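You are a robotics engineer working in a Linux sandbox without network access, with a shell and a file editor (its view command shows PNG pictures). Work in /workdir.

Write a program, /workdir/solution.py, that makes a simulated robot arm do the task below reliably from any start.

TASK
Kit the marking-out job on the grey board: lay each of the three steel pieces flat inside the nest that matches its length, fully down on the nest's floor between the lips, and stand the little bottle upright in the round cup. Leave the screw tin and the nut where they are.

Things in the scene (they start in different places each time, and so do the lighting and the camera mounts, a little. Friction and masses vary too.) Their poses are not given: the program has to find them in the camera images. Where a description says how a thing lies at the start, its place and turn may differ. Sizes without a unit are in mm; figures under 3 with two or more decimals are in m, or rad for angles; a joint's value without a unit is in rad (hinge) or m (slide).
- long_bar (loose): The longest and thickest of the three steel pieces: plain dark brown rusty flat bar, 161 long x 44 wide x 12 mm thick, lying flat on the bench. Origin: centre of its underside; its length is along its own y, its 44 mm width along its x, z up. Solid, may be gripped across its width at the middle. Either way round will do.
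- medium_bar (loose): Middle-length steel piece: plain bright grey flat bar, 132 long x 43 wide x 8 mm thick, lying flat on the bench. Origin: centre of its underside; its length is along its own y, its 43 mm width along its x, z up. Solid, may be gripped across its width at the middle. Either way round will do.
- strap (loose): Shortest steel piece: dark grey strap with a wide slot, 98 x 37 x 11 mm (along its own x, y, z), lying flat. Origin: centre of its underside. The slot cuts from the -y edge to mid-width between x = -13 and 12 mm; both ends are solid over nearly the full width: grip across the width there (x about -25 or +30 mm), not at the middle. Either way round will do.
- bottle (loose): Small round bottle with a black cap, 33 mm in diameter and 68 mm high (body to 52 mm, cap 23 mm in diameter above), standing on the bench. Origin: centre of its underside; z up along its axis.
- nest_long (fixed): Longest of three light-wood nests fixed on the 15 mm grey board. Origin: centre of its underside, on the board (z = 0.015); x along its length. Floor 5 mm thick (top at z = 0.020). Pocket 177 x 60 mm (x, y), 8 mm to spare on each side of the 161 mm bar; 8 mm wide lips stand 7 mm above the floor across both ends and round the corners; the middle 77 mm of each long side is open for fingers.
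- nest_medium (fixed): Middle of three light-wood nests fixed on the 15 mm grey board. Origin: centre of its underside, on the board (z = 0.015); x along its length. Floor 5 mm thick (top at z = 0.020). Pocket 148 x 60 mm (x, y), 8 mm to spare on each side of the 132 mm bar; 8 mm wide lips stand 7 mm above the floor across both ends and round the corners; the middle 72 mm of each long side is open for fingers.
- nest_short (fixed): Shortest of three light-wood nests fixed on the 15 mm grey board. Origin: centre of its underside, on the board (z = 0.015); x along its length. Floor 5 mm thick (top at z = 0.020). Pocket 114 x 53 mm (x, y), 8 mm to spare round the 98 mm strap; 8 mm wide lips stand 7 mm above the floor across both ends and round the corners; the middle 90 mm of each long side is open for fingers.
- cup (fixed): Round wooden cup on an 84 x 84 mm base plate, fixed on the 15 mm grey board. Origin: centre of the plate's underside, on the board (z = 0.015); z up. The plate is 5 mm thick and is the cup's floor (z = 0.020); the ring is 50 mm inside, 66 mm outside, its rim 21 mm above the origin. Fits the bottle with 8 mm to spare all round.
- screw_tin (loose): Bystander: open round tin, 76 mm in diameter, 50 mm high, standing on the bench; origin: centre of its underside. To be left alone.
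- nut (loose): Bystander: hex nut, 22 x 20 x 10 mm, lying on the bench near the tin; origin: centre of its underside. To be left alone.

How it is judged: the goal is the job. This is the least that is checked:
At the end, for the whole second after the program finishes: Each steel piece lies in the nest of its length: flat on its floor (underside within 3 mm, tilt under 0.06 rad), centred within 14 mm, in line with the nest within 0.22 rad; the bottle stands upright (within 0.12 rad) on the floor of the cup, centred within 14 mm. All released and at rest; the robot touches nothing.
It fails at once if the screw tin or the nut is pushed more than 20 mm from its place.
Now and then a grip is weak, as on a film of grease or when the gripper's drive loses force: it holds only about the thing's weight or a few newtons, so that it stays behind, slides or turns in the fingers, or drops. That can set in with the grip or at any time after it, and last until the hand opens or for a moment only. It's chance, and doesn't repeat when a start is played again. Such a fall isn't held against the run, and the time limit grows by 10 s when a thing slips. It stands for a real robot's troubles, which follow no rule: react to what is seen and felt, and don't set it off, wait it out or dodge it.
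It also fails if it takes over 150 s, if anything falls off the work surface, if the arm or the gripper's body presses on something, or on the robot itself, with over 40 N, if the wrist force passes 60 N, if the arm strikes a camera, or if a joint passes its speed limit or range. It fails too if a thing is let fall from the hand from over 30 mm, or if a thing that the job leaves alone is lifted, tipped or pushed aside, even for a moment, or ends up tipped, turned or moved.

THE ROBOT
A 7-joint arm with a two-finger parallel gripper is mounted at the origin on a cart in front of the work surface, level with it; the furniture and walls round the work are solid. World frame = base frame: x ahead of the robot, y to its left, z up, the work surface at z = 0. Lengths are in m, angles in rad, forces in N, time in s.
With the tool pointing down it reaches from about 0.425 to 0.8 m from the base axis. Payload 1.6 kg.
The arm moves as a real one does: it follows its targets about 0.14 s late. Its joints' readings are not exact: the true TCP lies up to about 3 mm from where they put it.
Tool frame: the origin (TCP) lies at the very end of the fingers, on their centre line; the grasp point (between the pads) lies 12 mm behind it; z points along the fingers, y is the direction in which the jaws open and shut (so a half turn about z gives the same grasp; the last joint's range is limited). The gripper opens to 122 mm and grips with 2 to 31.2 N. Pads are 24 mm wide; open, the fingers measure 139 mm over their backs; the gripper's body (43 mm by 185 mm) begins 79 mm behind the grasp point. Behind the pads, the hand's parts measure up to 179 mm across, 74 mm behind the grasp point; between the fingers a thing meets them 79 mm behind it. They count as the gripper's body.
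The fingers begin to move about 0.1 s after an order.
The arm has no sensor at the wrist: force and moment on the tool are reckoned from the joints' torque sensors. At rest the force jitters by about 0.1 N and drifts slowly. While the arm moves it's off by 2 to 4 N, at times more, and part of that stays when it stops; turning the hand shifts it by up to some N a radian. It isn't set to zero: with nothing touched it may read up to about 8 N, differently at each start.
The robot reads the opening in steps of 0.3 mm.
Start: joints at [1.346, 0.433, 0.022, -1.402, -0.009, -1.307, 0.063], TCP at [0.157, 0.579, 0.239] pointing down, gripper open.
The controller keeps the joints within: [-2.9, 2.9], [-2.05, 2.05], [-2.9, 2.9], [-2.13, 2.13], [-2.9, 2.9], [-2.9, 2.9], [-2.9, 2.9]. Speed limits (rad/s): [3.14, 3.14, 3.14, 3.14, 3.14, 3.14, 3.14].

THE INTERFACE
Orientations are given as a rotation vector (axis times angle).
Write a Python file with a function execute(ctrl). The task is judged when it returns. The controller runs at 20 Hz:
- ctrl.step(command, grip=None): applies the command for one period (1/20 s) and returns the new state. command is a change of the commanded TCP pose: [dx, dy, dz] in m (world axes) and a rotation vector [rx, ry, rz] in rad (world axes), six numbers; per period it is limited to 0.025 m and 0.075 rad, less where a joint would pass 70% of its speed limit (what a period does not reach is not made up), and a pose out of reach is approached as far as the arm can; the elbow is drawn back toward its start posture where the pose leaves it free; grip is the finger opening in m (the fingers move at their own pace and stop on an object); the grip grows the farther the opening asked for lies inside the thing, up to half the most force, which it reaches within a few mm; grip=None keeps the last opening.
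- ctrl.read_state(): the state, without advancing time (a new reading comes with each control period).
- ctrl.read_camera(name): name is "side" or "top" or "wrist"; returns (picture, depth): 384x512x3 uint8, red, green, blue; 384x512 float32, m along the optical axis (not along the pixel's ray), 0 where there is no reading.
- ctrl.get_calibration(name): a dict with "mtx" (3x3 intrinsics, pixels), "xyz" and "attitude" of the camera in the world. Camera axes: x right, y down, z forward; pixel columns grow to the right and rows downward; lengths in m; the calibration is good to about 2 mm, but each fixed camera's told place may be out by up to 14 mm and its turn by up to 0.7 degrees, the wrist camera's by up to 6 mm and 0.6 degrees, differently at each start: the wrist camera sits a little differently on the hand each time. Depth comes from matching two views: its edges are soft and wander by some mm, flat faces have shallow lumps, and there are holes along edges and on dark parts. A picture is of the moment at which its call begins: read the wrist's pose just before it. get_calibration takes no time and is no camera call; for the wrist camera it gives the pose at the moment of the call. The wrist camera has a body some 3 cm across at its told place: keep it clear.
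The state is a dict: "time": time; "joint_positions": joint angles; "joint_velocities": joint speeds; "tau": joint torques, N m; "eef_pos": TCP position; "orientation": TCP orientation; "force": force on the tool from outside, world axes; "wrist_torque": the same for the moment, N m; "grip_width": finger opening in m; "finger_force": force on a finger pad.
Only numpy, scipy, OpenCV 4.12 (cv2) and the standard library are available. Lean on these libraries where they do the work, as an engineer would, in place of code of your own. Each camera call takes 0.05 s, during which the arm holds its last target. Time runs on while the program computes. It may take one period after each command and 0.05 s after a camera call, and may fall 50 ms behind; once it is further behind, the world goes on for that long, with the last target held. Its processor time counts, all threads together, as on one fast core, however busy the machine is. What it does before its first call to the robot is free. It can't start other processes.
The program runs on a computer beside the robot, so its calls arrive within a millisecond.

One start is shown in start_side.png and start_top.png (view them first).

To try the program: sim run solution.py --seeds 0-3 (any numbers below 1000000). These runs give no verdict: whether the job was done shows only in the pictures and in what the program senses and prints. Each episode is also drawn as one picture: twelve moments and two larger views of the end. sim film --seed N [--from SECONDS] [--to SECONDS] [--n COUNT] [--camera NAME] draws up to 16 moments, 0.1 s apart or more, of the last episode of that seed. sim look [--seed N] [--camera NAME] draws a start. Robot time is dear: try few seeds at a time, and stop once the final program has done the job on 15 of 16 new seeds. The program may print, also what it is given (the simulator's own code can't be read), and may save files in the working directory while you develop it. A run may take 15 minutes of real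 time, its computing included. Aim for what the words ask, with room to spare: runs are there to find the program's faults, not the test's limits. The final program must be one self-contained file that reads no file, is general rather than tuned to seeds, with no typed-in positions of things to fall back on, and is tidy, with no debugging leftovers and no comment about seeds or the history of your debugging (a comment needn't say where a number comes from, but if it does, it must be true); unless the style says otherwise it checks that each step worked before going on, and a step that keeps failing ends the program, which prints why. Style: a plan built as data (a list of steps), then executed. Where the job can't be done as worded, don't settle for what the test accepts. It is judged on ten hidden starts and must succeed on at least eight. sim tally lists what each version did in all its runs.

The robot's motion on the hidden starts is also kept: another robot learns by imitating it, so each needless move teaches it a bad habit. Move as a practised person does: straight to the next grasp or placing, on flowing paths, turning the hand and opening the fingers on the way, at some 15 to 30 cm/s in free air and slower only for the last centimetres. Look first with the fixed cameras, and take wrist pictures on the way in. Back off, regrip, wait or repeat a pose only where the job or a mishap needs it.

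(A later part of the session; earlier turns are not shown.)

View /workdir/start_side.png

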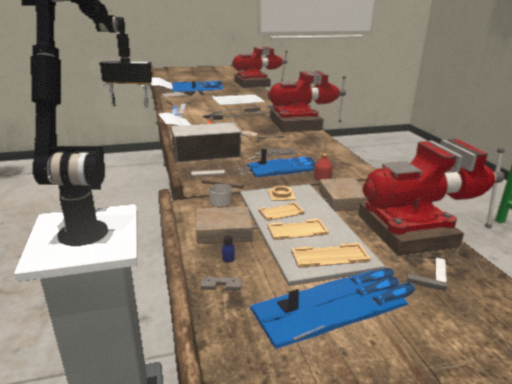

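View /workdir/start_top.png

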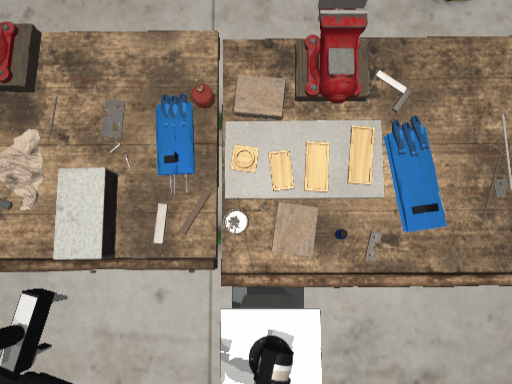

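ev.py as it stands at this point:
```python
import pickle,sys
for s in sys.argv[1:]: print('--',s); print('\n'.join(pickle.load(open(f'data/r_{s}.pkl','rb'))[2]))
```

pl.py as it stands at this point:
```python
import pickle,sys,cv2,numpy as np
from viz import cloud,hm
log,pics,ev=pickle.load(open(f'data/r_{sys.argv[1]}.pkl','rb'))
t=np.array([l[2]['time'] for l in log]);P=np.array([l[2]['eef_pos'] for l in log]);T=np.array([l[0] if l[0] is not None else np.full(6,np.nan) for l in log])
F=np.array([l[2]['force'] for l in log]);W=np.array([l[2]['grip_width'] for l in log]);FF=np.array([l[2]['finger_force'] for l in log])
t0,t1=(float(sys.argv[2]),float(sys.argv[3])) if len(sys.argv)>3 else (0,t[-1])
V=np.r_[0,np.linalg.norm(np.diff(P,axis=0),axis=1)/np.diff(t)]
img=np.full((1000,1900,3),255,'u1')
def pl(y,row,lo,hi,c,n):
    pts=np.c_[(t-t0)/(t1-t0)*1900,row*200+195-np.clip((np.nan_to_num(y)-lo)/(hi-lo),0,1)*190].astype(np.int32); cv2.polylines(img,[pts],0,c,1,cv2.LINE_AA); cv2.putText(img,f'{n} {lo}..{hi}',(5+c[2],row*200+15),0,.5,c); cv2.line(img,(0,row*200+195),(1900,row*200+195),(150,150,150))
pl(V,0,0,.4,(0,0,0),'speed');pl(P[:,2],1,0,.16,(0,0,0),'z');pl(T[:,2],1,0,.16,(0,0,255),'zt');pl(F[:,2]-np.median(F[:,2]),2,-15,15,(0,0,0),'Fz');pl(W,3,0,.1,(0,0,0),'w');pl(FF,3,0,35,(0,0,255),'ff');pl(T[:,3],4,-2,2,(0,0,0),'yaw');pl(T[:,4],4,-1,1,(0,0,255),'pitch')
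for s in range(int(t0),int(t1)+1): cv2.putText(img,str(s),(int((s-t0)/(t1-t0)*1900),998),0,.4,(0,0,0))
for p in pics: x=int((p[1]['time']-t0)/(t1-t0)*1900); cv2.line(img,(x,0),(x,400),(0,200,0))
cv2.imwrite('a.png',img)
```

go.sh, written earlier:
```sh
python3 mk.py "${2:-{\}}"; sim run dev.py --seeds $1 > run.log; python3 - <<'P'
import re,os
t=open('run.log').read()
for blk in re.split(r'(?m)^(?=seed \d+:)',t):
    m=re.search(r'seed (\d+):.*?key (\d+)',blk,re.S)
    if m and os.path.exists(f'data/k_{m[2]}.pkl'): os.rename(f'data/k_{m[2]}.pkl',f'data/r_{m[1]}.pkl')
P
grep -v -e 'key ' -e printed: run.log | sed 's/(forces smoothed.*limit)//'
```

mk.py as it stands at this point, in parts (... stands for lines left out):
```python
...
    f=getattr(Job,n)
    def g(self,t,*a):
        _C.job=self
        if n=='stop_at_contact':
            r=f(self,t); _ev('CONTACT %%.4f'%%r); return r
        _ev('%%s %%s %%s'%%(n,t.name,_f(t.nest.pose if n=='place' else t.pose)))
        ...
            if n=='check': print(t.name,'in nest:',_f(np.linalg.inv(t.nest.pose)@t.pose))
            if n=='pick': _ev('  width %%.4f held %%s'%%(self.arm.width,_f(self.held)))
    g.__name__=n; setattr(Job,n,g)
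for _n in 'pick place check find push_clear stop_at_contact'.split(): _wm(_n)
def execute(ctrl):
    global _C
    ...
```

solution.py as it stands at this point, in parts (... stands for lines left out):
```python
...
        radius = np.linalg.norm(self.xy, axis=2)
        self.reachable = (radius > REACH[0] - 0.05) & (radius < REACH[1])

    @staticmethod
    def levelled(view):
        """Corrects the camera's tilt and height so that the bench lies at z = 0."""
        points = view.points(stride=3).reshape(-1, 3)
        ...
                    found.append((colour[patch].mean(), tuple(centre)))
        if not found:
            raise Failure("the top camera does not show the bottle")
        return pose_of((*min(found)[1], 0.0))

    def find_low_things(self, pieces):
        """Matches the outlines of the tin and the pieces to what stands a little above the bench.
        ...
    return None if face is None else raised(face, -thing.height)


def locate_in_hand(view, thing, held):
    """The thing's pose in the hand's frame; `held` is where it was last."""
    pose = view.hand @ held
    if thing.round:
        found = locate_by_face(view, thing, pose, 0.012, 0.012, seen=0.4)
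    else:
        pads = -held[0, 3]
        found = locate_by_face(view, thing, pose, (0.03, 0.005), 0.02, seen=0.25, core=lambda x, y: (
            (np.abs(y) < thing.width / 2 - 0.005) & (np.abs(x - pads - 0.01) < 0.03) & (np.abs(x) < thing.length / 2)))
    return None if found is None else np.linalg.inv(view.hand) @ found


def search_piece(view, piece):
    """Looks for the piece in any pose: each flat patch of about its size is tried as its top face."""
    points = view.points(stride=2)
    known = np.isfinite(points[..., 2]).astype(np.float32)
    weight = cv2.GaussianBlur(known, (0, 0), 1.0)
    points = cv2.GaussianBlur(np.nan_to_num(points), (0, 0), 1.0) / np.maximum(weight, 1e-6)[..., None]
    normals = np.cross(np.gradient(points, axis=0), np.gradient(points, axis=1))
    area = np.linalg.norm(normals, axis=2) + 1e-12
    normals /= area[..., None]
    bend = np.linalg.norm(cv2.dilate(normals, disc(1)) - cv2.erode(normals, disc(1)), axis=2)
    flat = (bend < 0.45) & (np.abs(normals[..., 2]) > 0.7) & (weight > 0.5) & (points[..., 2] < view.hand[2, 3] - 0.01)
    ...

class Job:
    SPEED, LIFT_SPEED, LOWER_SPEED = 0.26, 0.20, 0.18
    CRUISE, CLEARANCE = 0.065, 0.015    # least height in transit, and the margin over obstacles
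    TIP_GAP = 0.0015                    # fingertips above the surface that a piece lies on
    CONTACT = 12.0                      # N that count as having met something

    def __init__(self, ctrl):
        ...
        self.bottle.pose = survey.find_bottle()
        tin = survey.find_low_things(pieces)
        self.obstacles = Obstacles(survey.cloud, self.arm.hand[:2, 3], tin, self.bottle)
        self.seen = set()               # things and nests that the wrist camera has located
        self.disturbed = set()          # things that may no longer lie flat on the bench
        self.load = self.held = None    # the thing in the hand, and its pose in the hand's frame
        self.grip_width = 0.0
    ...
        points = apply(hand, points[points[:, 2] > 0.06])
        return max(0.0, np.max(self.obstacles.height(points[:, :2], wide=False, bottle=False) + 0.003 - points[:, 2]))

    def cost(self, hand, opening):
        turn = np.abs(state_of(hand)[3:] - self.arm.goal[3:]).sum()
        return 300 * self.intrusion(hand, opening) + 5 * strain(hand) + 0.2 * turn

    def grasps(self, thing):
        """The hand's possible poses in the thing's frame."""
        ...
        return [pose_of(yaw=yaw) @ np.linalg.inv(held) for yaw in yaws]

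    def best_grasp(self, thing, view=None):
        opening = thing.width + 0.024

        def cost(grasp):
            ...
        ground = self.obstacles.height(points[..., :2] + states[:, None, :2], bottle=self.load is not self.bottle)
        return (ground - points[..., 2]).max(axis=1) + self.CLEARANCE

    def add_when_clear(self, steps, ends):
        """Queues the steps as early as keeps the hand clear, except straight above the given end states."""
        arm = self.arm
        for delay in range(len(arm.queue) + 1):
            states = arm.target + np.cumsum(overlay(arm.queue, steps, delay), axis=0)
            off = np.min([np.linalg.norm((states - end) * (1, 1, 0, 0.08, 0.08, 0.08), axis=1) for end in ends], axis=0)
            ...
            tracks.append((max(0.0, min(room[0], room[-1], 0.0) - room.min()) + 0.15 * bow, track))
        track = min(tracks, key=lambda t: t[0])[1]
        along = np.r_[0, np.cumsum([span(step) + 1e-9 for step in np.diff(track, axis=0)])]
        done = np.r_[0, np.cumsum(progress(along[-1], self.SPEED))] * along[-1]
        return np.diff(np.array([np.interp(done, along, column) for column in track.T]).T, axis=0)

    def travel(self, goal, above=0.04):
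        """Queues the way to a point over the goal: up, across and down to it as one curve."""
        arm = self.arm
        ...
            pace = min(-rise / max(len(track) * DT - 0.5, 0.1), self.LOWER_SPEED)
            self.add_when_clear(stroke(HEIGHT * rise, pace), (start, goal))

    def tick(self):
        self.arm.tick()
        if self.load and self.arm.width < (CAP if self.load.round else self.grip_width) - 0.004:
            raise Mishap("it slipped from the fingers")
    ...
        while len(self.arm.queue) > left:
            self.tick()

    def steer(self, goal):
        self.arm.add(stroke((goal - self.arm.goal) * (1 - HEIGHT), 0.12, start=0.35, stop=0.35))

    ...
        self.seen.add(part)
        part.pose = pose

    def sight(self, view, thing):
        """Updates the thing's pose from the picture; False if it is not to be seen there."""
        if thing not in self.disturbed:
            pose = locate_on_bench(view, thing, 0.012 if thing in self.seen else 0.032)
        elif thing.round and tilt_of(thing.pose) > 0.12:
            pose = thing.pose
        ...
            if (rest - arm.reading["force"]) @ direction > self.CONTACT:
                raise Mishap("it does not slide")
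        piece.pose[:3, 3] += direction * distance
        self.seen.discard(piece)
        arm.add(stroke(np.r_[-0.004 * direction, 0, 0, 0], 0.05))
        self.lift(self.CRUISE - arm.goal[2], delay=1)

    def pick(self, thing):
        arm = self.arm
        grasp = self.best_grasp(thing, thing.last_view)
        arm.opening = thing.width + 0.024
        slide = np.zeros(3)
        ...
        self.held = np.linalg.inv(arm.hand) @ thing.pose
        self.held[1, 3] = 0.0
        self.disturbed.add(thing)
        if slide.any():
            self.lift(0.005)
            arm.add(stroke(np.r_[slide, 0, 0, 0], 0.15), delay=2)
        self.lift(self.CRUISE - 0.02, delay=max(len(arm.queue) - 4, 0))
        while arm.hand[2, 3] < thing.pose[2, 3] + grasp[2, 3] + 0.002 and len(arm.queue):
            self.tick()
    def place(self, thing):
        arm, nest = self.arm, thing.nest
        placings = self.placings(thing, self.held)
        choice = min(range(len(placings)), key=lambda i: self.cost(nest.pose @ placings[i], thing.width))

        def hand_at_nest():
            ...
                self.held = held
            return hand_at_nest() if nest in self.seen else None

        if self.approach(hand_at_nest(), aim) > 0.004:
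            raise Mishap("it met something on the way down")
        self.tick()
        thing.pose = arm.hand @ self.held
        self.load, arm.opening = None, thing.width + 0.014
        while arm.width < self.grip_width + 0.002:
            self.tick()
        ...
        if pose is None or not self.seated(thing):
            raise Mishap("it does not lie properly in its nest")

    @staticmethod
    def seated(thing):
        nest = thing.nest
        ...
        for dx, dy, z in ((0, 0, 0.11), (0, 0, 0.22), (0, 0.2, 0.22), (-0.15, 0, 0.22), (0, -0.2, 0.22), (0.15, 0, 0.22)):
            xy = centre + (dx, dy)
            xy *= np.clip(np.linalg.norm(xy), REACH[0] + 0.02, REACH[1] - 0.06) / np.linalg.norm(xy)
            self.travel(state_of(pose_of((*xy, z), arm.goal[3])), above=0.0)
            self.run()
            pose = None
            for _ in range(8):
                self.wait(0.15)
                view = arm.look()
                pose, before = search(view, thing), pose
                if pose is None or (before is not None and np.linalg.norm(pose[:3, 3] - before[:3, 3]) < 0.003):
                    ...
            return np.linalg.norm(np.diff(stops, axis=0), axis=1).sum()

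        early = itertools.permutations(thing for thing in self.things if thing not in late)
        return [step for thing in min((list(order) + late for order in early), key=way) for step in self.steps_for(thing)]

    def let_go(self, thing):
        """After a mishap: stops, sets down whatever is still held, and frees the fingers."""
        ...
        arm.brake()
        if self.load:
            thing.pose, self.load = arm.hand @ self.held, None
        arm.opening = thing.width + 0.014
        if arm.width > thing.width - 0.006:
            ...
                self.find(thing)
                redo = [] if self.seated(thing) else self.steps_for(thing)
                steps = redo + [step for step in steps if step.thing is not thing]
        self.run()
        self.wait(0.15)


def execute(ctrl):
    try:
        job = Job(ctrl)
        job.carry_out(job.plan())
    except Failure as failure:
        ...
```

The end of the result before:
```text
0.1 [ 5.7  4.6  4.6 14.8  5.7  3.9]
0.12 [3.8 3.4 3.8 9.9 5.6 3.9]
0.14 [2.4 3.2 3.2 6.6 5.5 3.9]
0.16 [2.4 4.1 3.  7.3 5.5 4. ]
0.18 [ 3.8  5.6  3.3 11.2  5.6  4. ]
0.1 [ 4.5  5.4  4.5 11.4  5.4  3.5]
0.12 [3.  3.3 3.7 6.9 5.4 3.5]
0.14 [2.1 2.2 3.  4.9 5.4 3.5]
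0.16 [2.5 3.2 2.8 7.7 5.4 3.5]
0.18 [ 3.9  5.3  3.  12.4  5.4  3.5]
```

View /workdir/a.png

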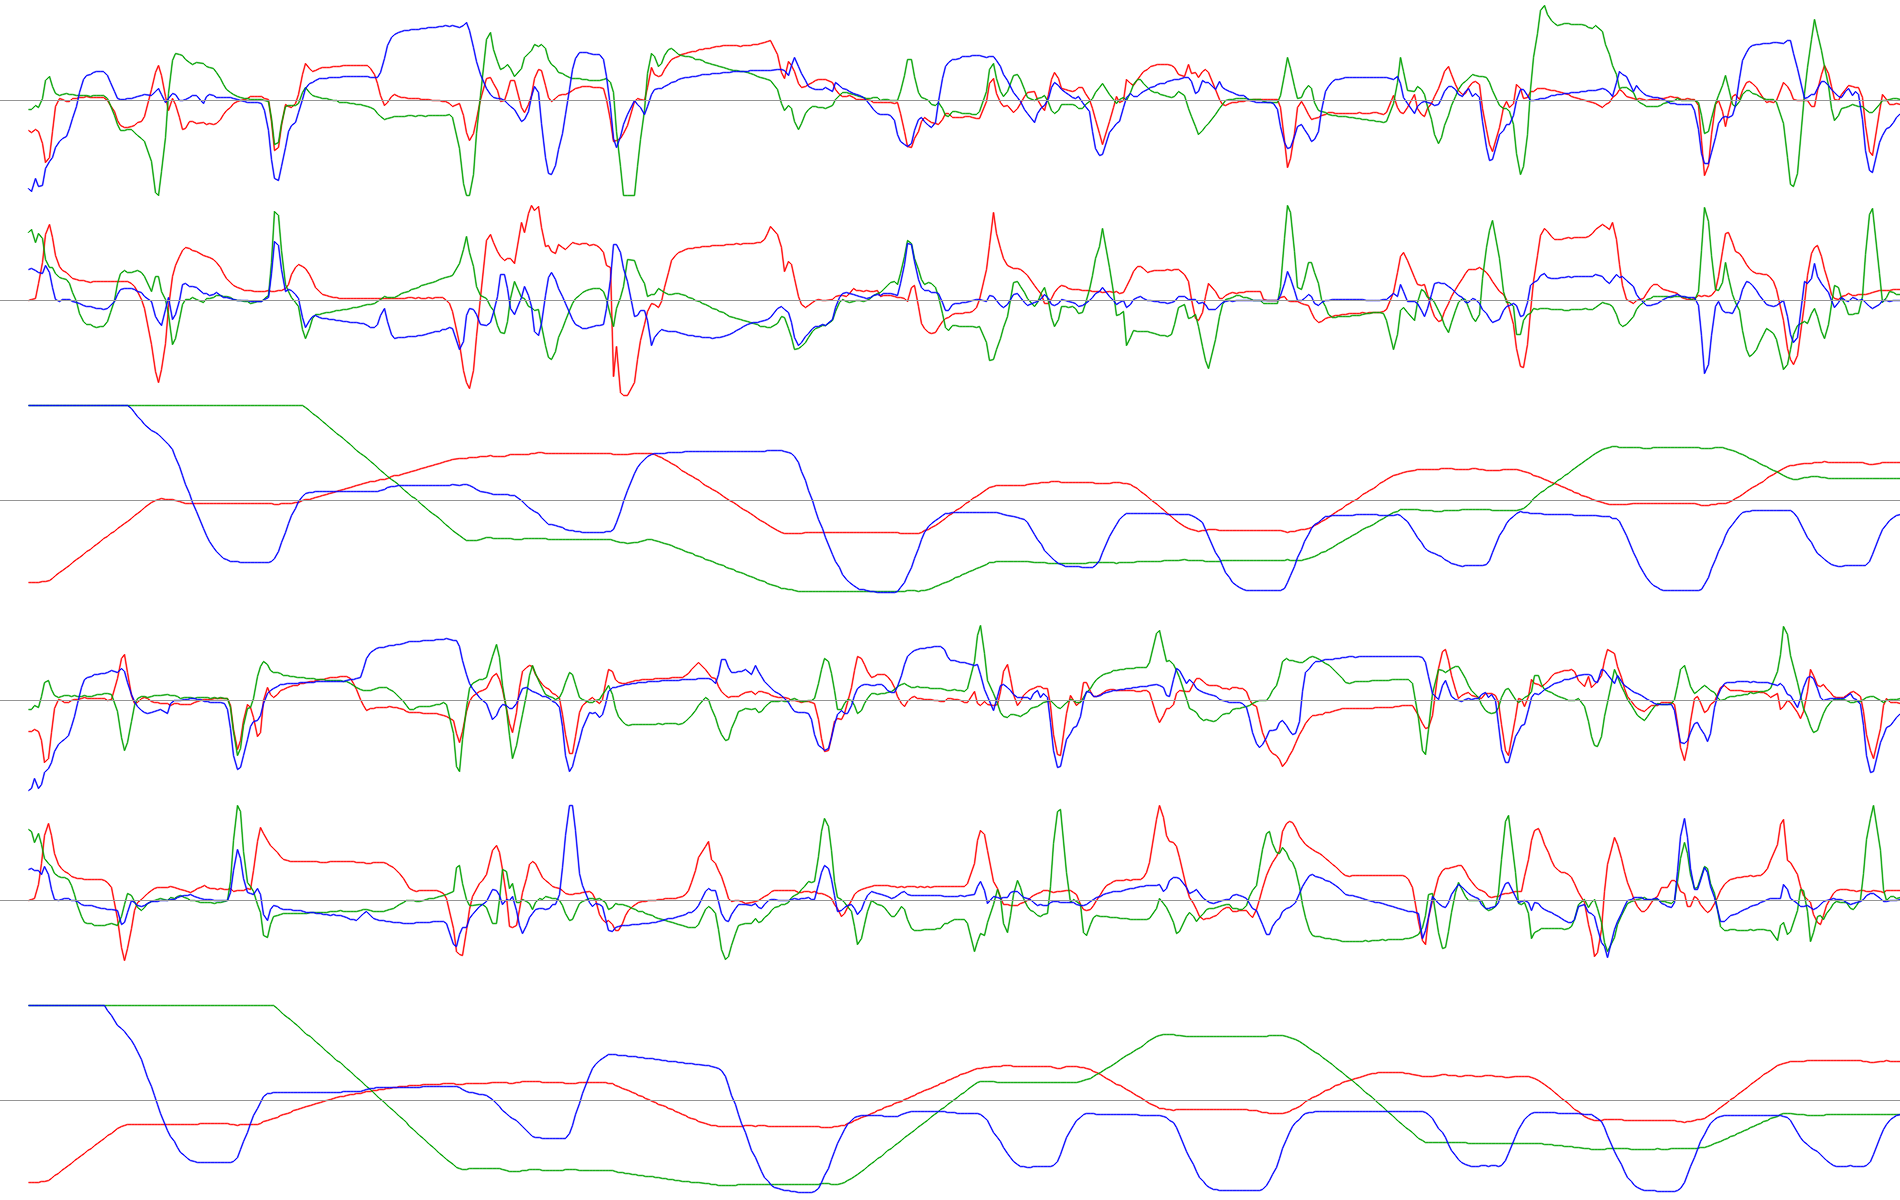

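```bash
cd /workdir; python3 - <<'E'
s=open('solution.py').read()
def between(a,b,new):
    global s
    i=s.index(a); j=s.index(b,i); s=s[:i]+new+s[j:]
def rep(a,b):
    global s
    assert a in s,a
    s=s.replace(a,b)
rep('''        return pose_of((*min(found)[1], 0.0))
''','''        _, colour = self.layer(0.030)
        near = np.linalg.norm(self.xy - min(found)[1], axis=2) < 0.032
        outline = near & (colour[..., 2] > 0.9 * colour[..., 0]) & (colour[..., 1] < np.median(colour[near][:, 1]))
        return pose_of((*(self.xy[outline].mean(axis=0) if outline.sum() > 40 else min(found)[1]), 0.0))
''')
between('def locate_in_hand','def search_piece','''def locate_in_hand(view, thing, held):
    """The thing's pose in the hand's frame; `held` is where it was last.

    Between the pads it can only slide along them and turn about the jaws' axis."""
    pose = view.hand @ held
    if thing.round:
        found = locate_by_face(view, thing, pose, 0.012, 0.018, seen=0.4)
    else:
        pads = (np.linalg.inv(held) @ (0.01, 0, 0, 1))[0]
        found = locate_by_face(view, thing, pose, (0.03, 0.005), 0.025, seen=0.25, core=lambda x, y: (
            (np.abs(y) < thing.width / 2 - 0.005) & (np.abs(x - pads) < 0.03) & (np.abs(x) < thing.length / 2)))
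    if found is None:
        return None
    found = np.linalg.inv(view.hand) @ found
    turn = np.arctan2(found[0, 2], found[2, 2]) - np.arctan2(held[0, 2], held[2, 2])
    if abs(turn) > (0.15 if thing.round else 0.04):
        held = pose_of(pitch=turn) @ held
    return pose_of((raised(found, thing.height) - raised(held, thing.height))[:3, 3] * (1, 0, 1)) @ held


''')
rep("CRUISE, CLEARANCE = 0.065, 0.015    # least height in transit, and the margin over obstacles","HOVER, CLEARANCE = 0.065, 0.018     # height over a goal in transit, and the margin over obstacles")
rep("        self.seen = set()               # things and nests that the wrist camera has located\n","        self.seen = {}                  # what the wrist camera has located: how far off the survey was\n")
rep("    def cost(self, hand, opening):\n        turn = np.abs(state_of(hand)[3:] - self.arm.goal[3:]).sum()\n","    def cost(self, hand, opening):\n        angles = state_of(hand)[3:]\n        turn = np.abs(angles - self.arm.goal[3:]).sum()\n")
rep("progress(along[-1], self.SPEED))","progress(along[-1], self.SPEED, stop=0.7))")
between("    def travel(","    def tick(self):\n        self.arm.tick()",'''    def travel(self, goal, hover):
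        """Queues the way to a point `hover` above the goal: up, across and down to it as one curve."""
        arm = self.arm
        start = arm.goal
        track = self.ground_track(start, goal)
        least = self.least_heights(start + np.cumsum(track, axis=0))
        arrival = max(goal[2] + hover, least[-1])
        peak = max(start[2], arrival, least.max(), self.HOVER)
        arm.add(stroke(HEIGHT * (peak - start[2]), self.LIFT_SPEED, start=0.35, stop=0.6), max(len(arm.queue) - 5, 0))
        self.add_when_clear(track, (arm.target, start, goal))
        if peak > arrival + 0.001:
            blocked = np.flatnonzero(least > arrival)
            seconds = DT * (len(track) - (blocked[-1] if len(blocked) else 0))
            steps = stroke(HEIGHT * (arrival - peak), min((peak - arrival) / max(seconds - 0.3, 0.1), self.LOWER_SPEED))
            self.add_when_clear(steps, (start, goal), earliest=len(arm.queue) - len(steps))

''')
rep("def add_when_clear(self, steps, ends):","def add_when_clear(self, steps, ends, earliest=0):")
rep("for delay in range(len(arm.queue) + 1):","for delay in range(max(earliest, 0), len(arm.queue) + 1):")
between("    def steer(","    def sight(",'''    def lower_to(self, goal):
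        """Queues what is left of the way to the goal: across first, down as soon as that is clear."""
        arm = self.arm
        arm.add(stroke((goal - arm.goal) * (1 - HEIGHT), 0.12, start=0.4, stop=0.4))
        self.add_when_clear(stroke(goal - arm.goal, self.LOWER_SPEED, start=0.35, stop=0.7), (goal,))

    def approach(self, rough, aim):
        """Brings the hand to the pose that `aim` reads from wrist pictures taken on the way in.

        Returns how far above that pose a contact stopped the hand (0 without one)."""
        arm = self.arm
        goal = state_of(rough)
        self.travel(goal, self.HOVER)
        while span((arm.goal - arm.target) * (1 - HEIGHT)) > 0.05 or arm.target[2] - arm.goal[2] > 0.05:
            self.tick()
        # A load often hides its nest from the first picture; the descent then starts on the survey's word.
        hand = aim(arm.look())
        for _ in range(2):
            if hand is None and not self.load:
                self.wait(0.25)
                hand = aim(arm.look())
        if hand is not None:
            goal = state_of(hand)
        elif not self.load:
            raise Mishap("the wrist camera does not show it where expected")
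        self.lower_to(goal)

        forces = [arm.reading["force"][2]]

        def tick_and_feel():
            self.tick()
            if arm.reading["force"][2] - np.median(forces) > self.CONTACT:
                arm.yield_to_contact()
                return True
            forces.extend([arm.reading["force"][2]] * (len(forces) < 8))
            return False

        touched = False
        while not touched and arm.target[2] - goal[2] > 0.045:
            touched = tick_and_feel()
        hand = None if touched else aim(arm.look())
        if hand is not None:
            change, goal = state_of(hand) - goal, state_of(hand)
            if span(change) > 0.008:
                arm.brake()
                self.lower_to(goal)
            else:
                arm.add(stroke(change, 0.03, start=0.4, stop=0.4))
        while not touched and len(arm.queue):
            touched = tick_and_feel()
        # Friction in the joints can leave the hand some millimetres short.
        for period in range(12):
            touched = touched or tick_and_feel()
            error = np.r_[goal[:3] - arm.hand[:3, 3], 0, 0, 0]
            if touched or (error[2] > -0.0015 and np.linalg.norm(error[:2]) < 0.003):
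                break
            if period >= 1:
                arm.add(0.2 * error[None])
        return max(arm.hand[2, 3] - goal[2], 0.0)

    def update(self, part, pose):
        """Records a wrist sighting, and shifts all that is still unseen by the survey's error so far."""
        if part not in self.seen and part not in self.disturbed:
            self.seen[part] = pose[:2, 3] - part.pose[:2, 3] + self.obstacles.shift
            shift = np.mean(list(self.seen.values()), axis=0)
            for other in self.things + [thing.nest for thing in self.things]:
                if other not in self.seen and other not in self.disturbed:
                    other.pose[:2, 3] += shift - self.obstacles.shift
            self.obstacles.shift = shift
        part.pose = pose

''')
rep("Returns how far above that pose a contact stopped the hand (0 without one).","Returns how far above that pose the hand came to rest.")
rep("0.012 if thing in self.seen else 0.032","0.018 if thing in self.seen else 0.032")
rep('''        self.seen.discard(piece)
''','')
rep("        self.lift(self.CRUISE - arm.goal[2], delay=1)\n","")
rep('''        if slide.any():
            self.lift(0.005)
            arm.add(stroke(np.r_[slide, 0, 0, 0], 0.15), delay=2)
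        self.lift(self.CRUISE - 0.02, delay=max(len(arm.queue) - 4, 0))
        while arm.hand[2, 3] < thing.pose[2, 3] + grasp[2, 3] + 0.002 and len(arm.queue):
            self.tick()
''','''        if slide.any():
            arm.add(stroke(HEIGHT * 0.007, 0.05))
            arm.add(stroke(np.r_[slide, 0, 0, 0], 0.15), delay=2)
''')
rep("thing.width + 0.024","thing.width + self.SPARE")
rep("thing.width + 0.014","thing.width + self.SPARE")
rep("    CONTACT = 12.0 ","    SPARE = 0.028                       # how much wider than a thing the fingers open\n    CONTACT = 10.0 ")
between("        if self.approach(hand_at_nest(), aim)","    @staticmethod\n    def seated",'''        for _ in range(2):
            if self.approach(hand_at_nest(), aim) < 0.0035:
                break
            print(f"place {thing.name}: it did not go fully down")
        thing.pose = arm.hand @ self.held
        self.load, arm.opening = None, thing.width + self.SPARE
        for _ in range(20):
            self.tick()
            if arm.width > self.grip_width + 0.003:
                return
        raise Failure("the fingers do not open")

    def check(self, thing):
        """Confirms, as the fingers part, that the thing lies in its nest."""
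        view = self.arm.look()
        nest = locate_nest(view, thing.nest, 0.008 if thing.nest in self.seen else 0.025)
        if nest is not None:
            self.update(thing.nest, nest)
        pose = locate_by_face(view, thing, upright(thing.pose), 0.012, 0.006, seen=0.35)
        if pose is not None:
            thing.pose = upright(raised(pose, thing.height)) @ pose_of((0, 0, -thing.height)) if thing.round else pose
        if pose is None or tilt_of(pose) > 0.15 or not self.seated(thing):
            raise Mishap("it is not seen to lie properly in its nest")

    def withdraw(self, thing):
        self.arm.add(stroke(HEIGHT * (thing.height + self.HOVER), self.LIFT_SPEED))
        self.run()

''')
rep("arm.goal[3])), above=0.0)","arm.goal[3])), hover=0.0)")
rep("        return [step for thing in min((list(order) + late for order in early), key=way) for step in self.steps_for(thing)]\n",
"""        order = min((list(order) + late for order in early), key=way)
        return [step for thing in order for step in self.steps_for(thing)] + [Step(self.withdraw, None)]
""")
rep("    def withdraw(self, thing):\n        self.arm.add(stroke(HEIGHT * (thing.height + self.HOVER), self.LIFT_SPEED))\n        self.run()\n","    def withdraw(self, _):\n        self.arm.add(stroke(HEIGHT * max(0.13 - self.arm.goal[2], 0), self.LIFT_SPEED))\n        self.run()\n")
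rep("        self.run()\n        self.wait(0.15)\n\n\ndef execute","\n\ndef execute")
rep("choice = min(range(len(placings)), key=lambda i: self.cost(nest.pose @ placings[i], thing.width))",
"""# Where the turn is free, the hand is brought round toward the other nests' direction.
        common = np.mean([yaw_of(other.nest.pose) for other in self.things if not other.round])
        choice = np.argmin([self.cost(nest.pose @ p, thing.width) + 0.3 * abs(wrap(yaw_of(nest.pose @ p) - common))
                            for p in placings])""")
rep("        angles = state_of(hand)[3:]\n        turn = np.abs(angles -","        turn = np.abs(state_of(hand)[3:] -")
open('solution.py','w').write(s)
m=open('mk.py').read().replace(" stop_at_contact'","'").replace("for _n in 'pick","_ap=Job.approach\ndef _ap2(self,r,a):\n    v=_ap(self,r,a); _ev('  rest %%.1f'%%(v*1e3)); return v\nJob.approach=_ap2\nfor _n in 'pick")
open('mk.py','w').write(m)
E
bash go.sh 3,9,15,16; python3 ev.py 3 9 | grep -v 'way_out.*\[0. 0. 0.\]'; python3 pl.py 15
```

View /workdir/a.png

```text
seed 3: ran (32.66 s, 0.61 s of it while the program computed)
  peaks : {'wrist_N': 9.99, 'joint_speed': 0.35}
    long bar in nest: 0.6 0.6 0.1 y0.018 t0.014
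    strap in nest: -0.3 -0.0 0.2 y0.009 t0.006
    bottle in nest: 0.2 -0.3 0.0 y1.310 t0.000
    medium bar in nest: -0.2 -0.2 0.0 y0.011 t0.004
    Done: all three pieces lie in their nests and the bottle stands in the cup.
seed 9: ran (31.71 s, 1.61 s of it while the program computed)
  peaks : {'wrist_N': 3.59, 'joint_speed': 0.22}
    bottle in nest: -0.8 0.3 -0.3 y0.264 t0.000
    place strap: it slipped from the fingers
    strap in nest: -0.2 -0.4 -0.0 y0.008 t0.007
    long bar in nest: 0.8 -0.8 0.1 y0.013 t0.012
    medium bar in nest: 1.0 -0.2 0.0 y0.009 t0.007
    Done: all three pieces lie in their nests and the bottle stands in the cup.
seed 15: ran (32.0 s, 0.2 s of it while the program computed)
  peaks : {'wrist_N': 9.27, 'joint_speed': 0.31}
    medium bar in nest: 0.1 1.5 0.1 y-0.003 t0.012
    bottle in nest: -0.6 0.5 -0.1 y-0.260 t0.000
    strap in nest: -0.2 1.9 -0.1 y0.002 t0.012
    long bar in nest: 0.4 0.8 0.0 y0.015 t0.011
    Done: all three pieces lie in their nests and the bottle stands in the cup.
seed 16: ran (27.88 s, 0.28 s of it while the program computed)
  peaks : {'wrist_N': 6.45, 'joint_speed': 0.22}
    medium bar in nest: 0.2 0.5 0.1 y0.002 t0.003
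    strap in nest: -0.1 -0.4 0.1 y0.011 t0.004
    bottle in nest: -0.8 -0.4 0.0 y1.313 t0.000
    long bar in nest: 0.8 -0.5 0.1 y0.016 t0.005
    Done: all three pieces lie in their nests and the bottle stands in the cup.
seed 3 drawn, picture: /workdir/pics/film_46_3.png
seed 9 drawn, picture: /workdir/pics/film_46_9.png
seed 15 drawn, picture: /workdir/pics/film_46_15.png
seed 16 drawn, picture: /workdir/pics/film_46_16.png
4 run
-- 3
0.60 #4   wrist_mount_error  [-0.0006 -0.0007  0.002 ]
0.86 #4 pick long bar 480.0 240.0 0.0 y0.262 t0.000
2.86 #5   locate_on_bench long bar 473.0 238.9 0.4 y0.228 t0.000
3.31 #6   locate_on_bench long bar 473.6 238.2 1.1 y0.233 t0.000
3.86 #6   rest 0.8
4.16 #6   width 0.0198 held -0.1 0.0 -0.5 y-0.003 t0.001
4.16 #6 place long bar 614.2 -57.8 20.0 y0.025 t0.000
5.86 #7   locate_nest long nest 614.1 -54.6 20.9 y0.029 t0.000
5.86 #7   locate_in_hand long bar 1.4 0.0 -0.2 y-0.003 t0.001
6.26 #8   locate_nest long nest 614.5 -55.5 21.4 y0.030 t0.000
6.26 #8   locate_in_hand long bar 0.8 0.0 -0.3 y-0.003 t0.001
6.81 #8   rest 0.6
6.96 #8 check long bar 614.7 -55.0 22.2 y0.034 t0.000
7.06 #9   locate_nest long nest 614.3 -55.6 21.6 y0.022 t0.000
7.06 #9 pick strap 364.9 -377.5 0.0 y0.087 t0.000
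9.06 #10   locate_on_bench strap 367.1 -373.6 0.9 y0.045 t0.000
9.46 #11   locate_on_bench strap 367.2 -374.5 1.0 y0.059 t0.000
10.01 #11   rest 0.7
10.31 #11   width 0.0345 held 24.8 0.0 -1.1 y-0.002 t0.000
10.31 #11 place strap 628.1 -326.7 20.0 y0.000 t0.000
11.71 #12   locate_nest short nest None
11.71 #12   locate_in_hand strap 24.8 0.0 -1.2 y-0.002 t0.000
12.11 #13   locate_nest short nest 627.0 -327.1 21.3 y-0.000 t0.000
12.11 #13   locate_in_hand strap 25.2 0.0 -1.2 y-0.002 t0.000
12.66 #13   rest 1.1
12.81 #13 check strap 627.4 -326.3 22.3 y0.005 t0.001
12.91 #14   locate_nest short nest 627.7 -327.3 21.6 y-0.001 t0.000
12.91 #14 pick bottle 311.4 -281.0 0.0 y0.000 t0.000
14.41 #15   locate_on_bench bottle 313.6 -282.6 1.0 y-0.000 t0.000
14.86 #16   locate_on_bench bottle 312.9 -282.9 0.7 y-0.000 t0.000
15.41 #16   rest 1.2
15.71 #16   width 0.0322 held -0.3 0.0 -24.7 y-0.002 t0.001
15.71 #16 place bottle 634.4 80.2 20.0 y-1.406 t0.000
17.86 #17   locate_nest cup 634.7 80.1 21.4 y-1.406 t0.000
17.86 #17   locate_in_hand bottle 0.6 0.0 -24.5 y-0.002 t0.001
18.26 #18   locate_nest cup 634.6 80.8 21.4 y-1.406 t0.000
18.26 #18   locate_in_hand bottle 0.7 0.0 -24.6 y-0.002 t0.001
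18.81 #18   rest 1.0
18.96 #18 check bottle 634.8 80.3 22.4 y-0.095 t0.000
19.06 #19   locate_nest cup 635.3 80.7 21.6 y-1.406 t0.000
19.06 #19 push_clear medium bar 491.8 427.4 0.0 y0.000 t0.000
21.36 #20   locate_on_bench medium bar 487.5 426.4 1.7 y0.008 t0.000
21.76 #21   locate_on_bench medium bar 487.6 426.3 1.4 y0.000 t0.000
22.31 #21   rest 1.0
23.31 #21 pick medium bar 487.6 391.3 1.4 y0.000 t0.000
25.16 #22   locate_on_bench medium bar 483.1 389.3 1.5 y0.045 t0.000
25.56 #23   locate_on_bench medium bar 483.0 389.1 1.6 y0.041 t0.000
26.11 #23   rest 0.9
26.41 #23   width 0.0300 held 1.5 0.0 -0.3 y-0.004 t0.002
26.41 #23 place medium bar 671.0 -195.8 20.0 y-0.124 t0.000
29.11 #24   locate_nest medium nest 670.9 -194.4 21.0 y-0.119 t0.000
29.11 #24   locate_in_hand medium bar 2.6 0.0 -0.3 y-0.004 t0.002
29.51 #25   locate_nest medium nest 670.8 -195.0 21.6 y-0.124 t0.000
29.51 #25   locate_in_hand medium bar 3.0 0.0 -0.3 y-0.004 t0.002
30.06 #25   rest 1.0
30.21 #25 check medium bar 671.8 -194.8 22.8 y-0.121 t0.002
30.31 #26   locate_nest medium nest 671.2 -194.9 21.8 y-0.132 t0.000
-- 9
0.25 #4   wrist_mount_error  [-0.0007 -0.0029  0.0011]
0.50 #4 pick bottle 399.3 256.2 0.0 y0.000 t0.000
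2.25 #5   locate_on_bench bottle 385.3 253.6 1.9 y-0.000 t0.000
2.75 #6   locate_on_bench bottle 386.4 253.2 2.1 y0.000 t0.000
3.25 #6   rest 1.4
3.55 #6   width 0.0322 held -0.0 0.0 -24.7 y-1.310 t0.000
3.55 #6 place bottle 577.6 -180.3 20.0 y-1.460 t0.000
5.80 #7   locate_nest cup 584.3 -181.4 22.3 y-1.460 t0.000
5.80 #7   locate_in_hand bottle -0.6 0.0 -25.2 y-1.310 t0.000
6.20 #8   locate_nest cup 584.4 -182.9 22.4 y-1.460 t0.000
6.20 #8   locate_in_hand bottle -0.6 0.0 -25.1 y-1.310 t0.000
6.75 #8   rest 0.8
6.90 #8 check bottle 584.5 -182.6 23.3 y-1.196 t0.000
7.00 #9   locate_nest cup 584.4 -182.8 22.4 y-1.460 t0.000
7.00 #9 pick strap 385.4 -243.2 0.0 y-0.436 t0.000
8.50 #10   locate_on_bench strap 386.5 -244.6 1.7 y-0.396 t0.000
8.90 #11   locate_on_bench strap 386.1 -245.2 1.8 y-0.402 t0.000
9.45 #11   rest 1.4
9.75 #11   width 0.0348 held -25.3 0.0 -1.1 y-0.006 t0.001
9.75 #11 place strap 604.3 -298.9 20.0 y-0.160 t0.000
10.15 #11 MISHAP it slipped from the fingers
10.15 #11 find strap 382.1 -242.0 18.0 y-0.407 t0.021
11.75 #12   search_piece strap 381.5 -241.2 2.1 y-0.414 t0.007
12.71 #13   search_piece strap 381.6 -241.3 2.0 y-0.405 t0.009
12.71 #13 pick strap 381.6 -241.3 2.0 y-0.405 t0.009
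13.81 #15   rest 1.0
14.11 #15   width 0.0348 held -25.3 0.0 -1.3 y-0.004 t0.001
14.11 #15 place strap 604.3 -298.9 20.0 y-0.160 t0.000
15.41 #16   locate_nest short nest 606.0 -301.2 22.8 y-0.157 t0.000
15.41 #16   locate_in_hand strap -24.6 0.0 -1.4 y-0.004 t0.001
15.81 #17   locate_nest short nest 607.1 -301.1 22.6 y-0.158 t0.000
15.81 #17   locate_in_hand strap -24.6 0.0 -1.5 y-0.004 t0.001
16.36 #17   rest 1.1
16.51 #17 check strap 607.2 -302.4 23.7 y-0.158 t0.001
16.61 #18   locate_nest short nest 607.0 -301.2 22.5 y-0.157 t0.000
16.61 #18 pick long bar 386.2 -352.2 0.0 y-0.262 t0.000
17.86 #19   locate_on_bench long bar 389.4 -355.3 2.0 y-0.263 t0.000
18.26 #20   locate_on_bench long bar 387.9 -355.5 2.2 y-0.263 t0.000
18.81 #20   rest 0.9
19.11 #20   width 0.0198 held -0.2 0.0 -1.1 y-0.002 t0.001
19.11 #20 place long bar 624.7 88.6 20.0 y0.096 t0.000
21.46 #21   locate_nest long nest 624.0 87.9 22.6 y0.101 t0.000
21.46 #21   locate_in_hand long bar -0.8 0.0 -1.2 y-0.002 t0.001
21.86 #22   locate_nest long nest 622.5 88.4 22.6 y0.101 t0.000
21.86 #22   locate_in_hand long bar -0.2 0.0 -1.2 y-0.002 t0.001
22.56 #22   rest 0.1
22.71 #22 check long bar 623.5 85.6 22.7 y0.098 t0.001
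22.81 #23   locate_nest long nest 621.7 88.8 22.5 y0.092 t0.000
22.81 #23 pick medium bar 494.7 307.0 0.0 y0.087 t0.000
24.06 #24   locate_on_bench medium bar None
24.41 #25   locate_on_bench medium bar 491.1 302.9 2.4 y0.104 t0.000
24.41 #25   way_out medium bar [-0.0427 -0.0045 -0.    ]
24.81 #26   locate_on_bench medium bar 491.1 302.9 2.4 y0.103 t0.000
24.81 #26   way_out medium bar [-0.0428 -0.0044 -0.    ]
25.36 #26   rest 0.7
25.66 #26   width 0.0297 held 0.1 0.0 -1.1 y-0.002 t0.000
25.66 #26 place medium bar 634.6 -59.9 20.0 y0.149 t0.000
28.16 #27   locate_nest medium nest 633.5 -57.8 22.7 y0.150 t0.000
28.16 #27   locate_in_hand medium bar 0.5 0.0 -1.2 y-0.002 t0.000
28.56 #28   locate_nest medium nest 633.6 -58.6 22.6 y0.144 t0.000
28.56 #28   locate_in_hand medium bar 0.6 0.0 -1.2 y-0.002 t0.000
29.11 #28   rest 0.9
29.26 #28 check medium bar 634.2 -58.3 23.4 y0.147 t0.001
29.36 #29   locate_nest medium nest 633.2 -58.2 22.5 y0.140 t0.000
```

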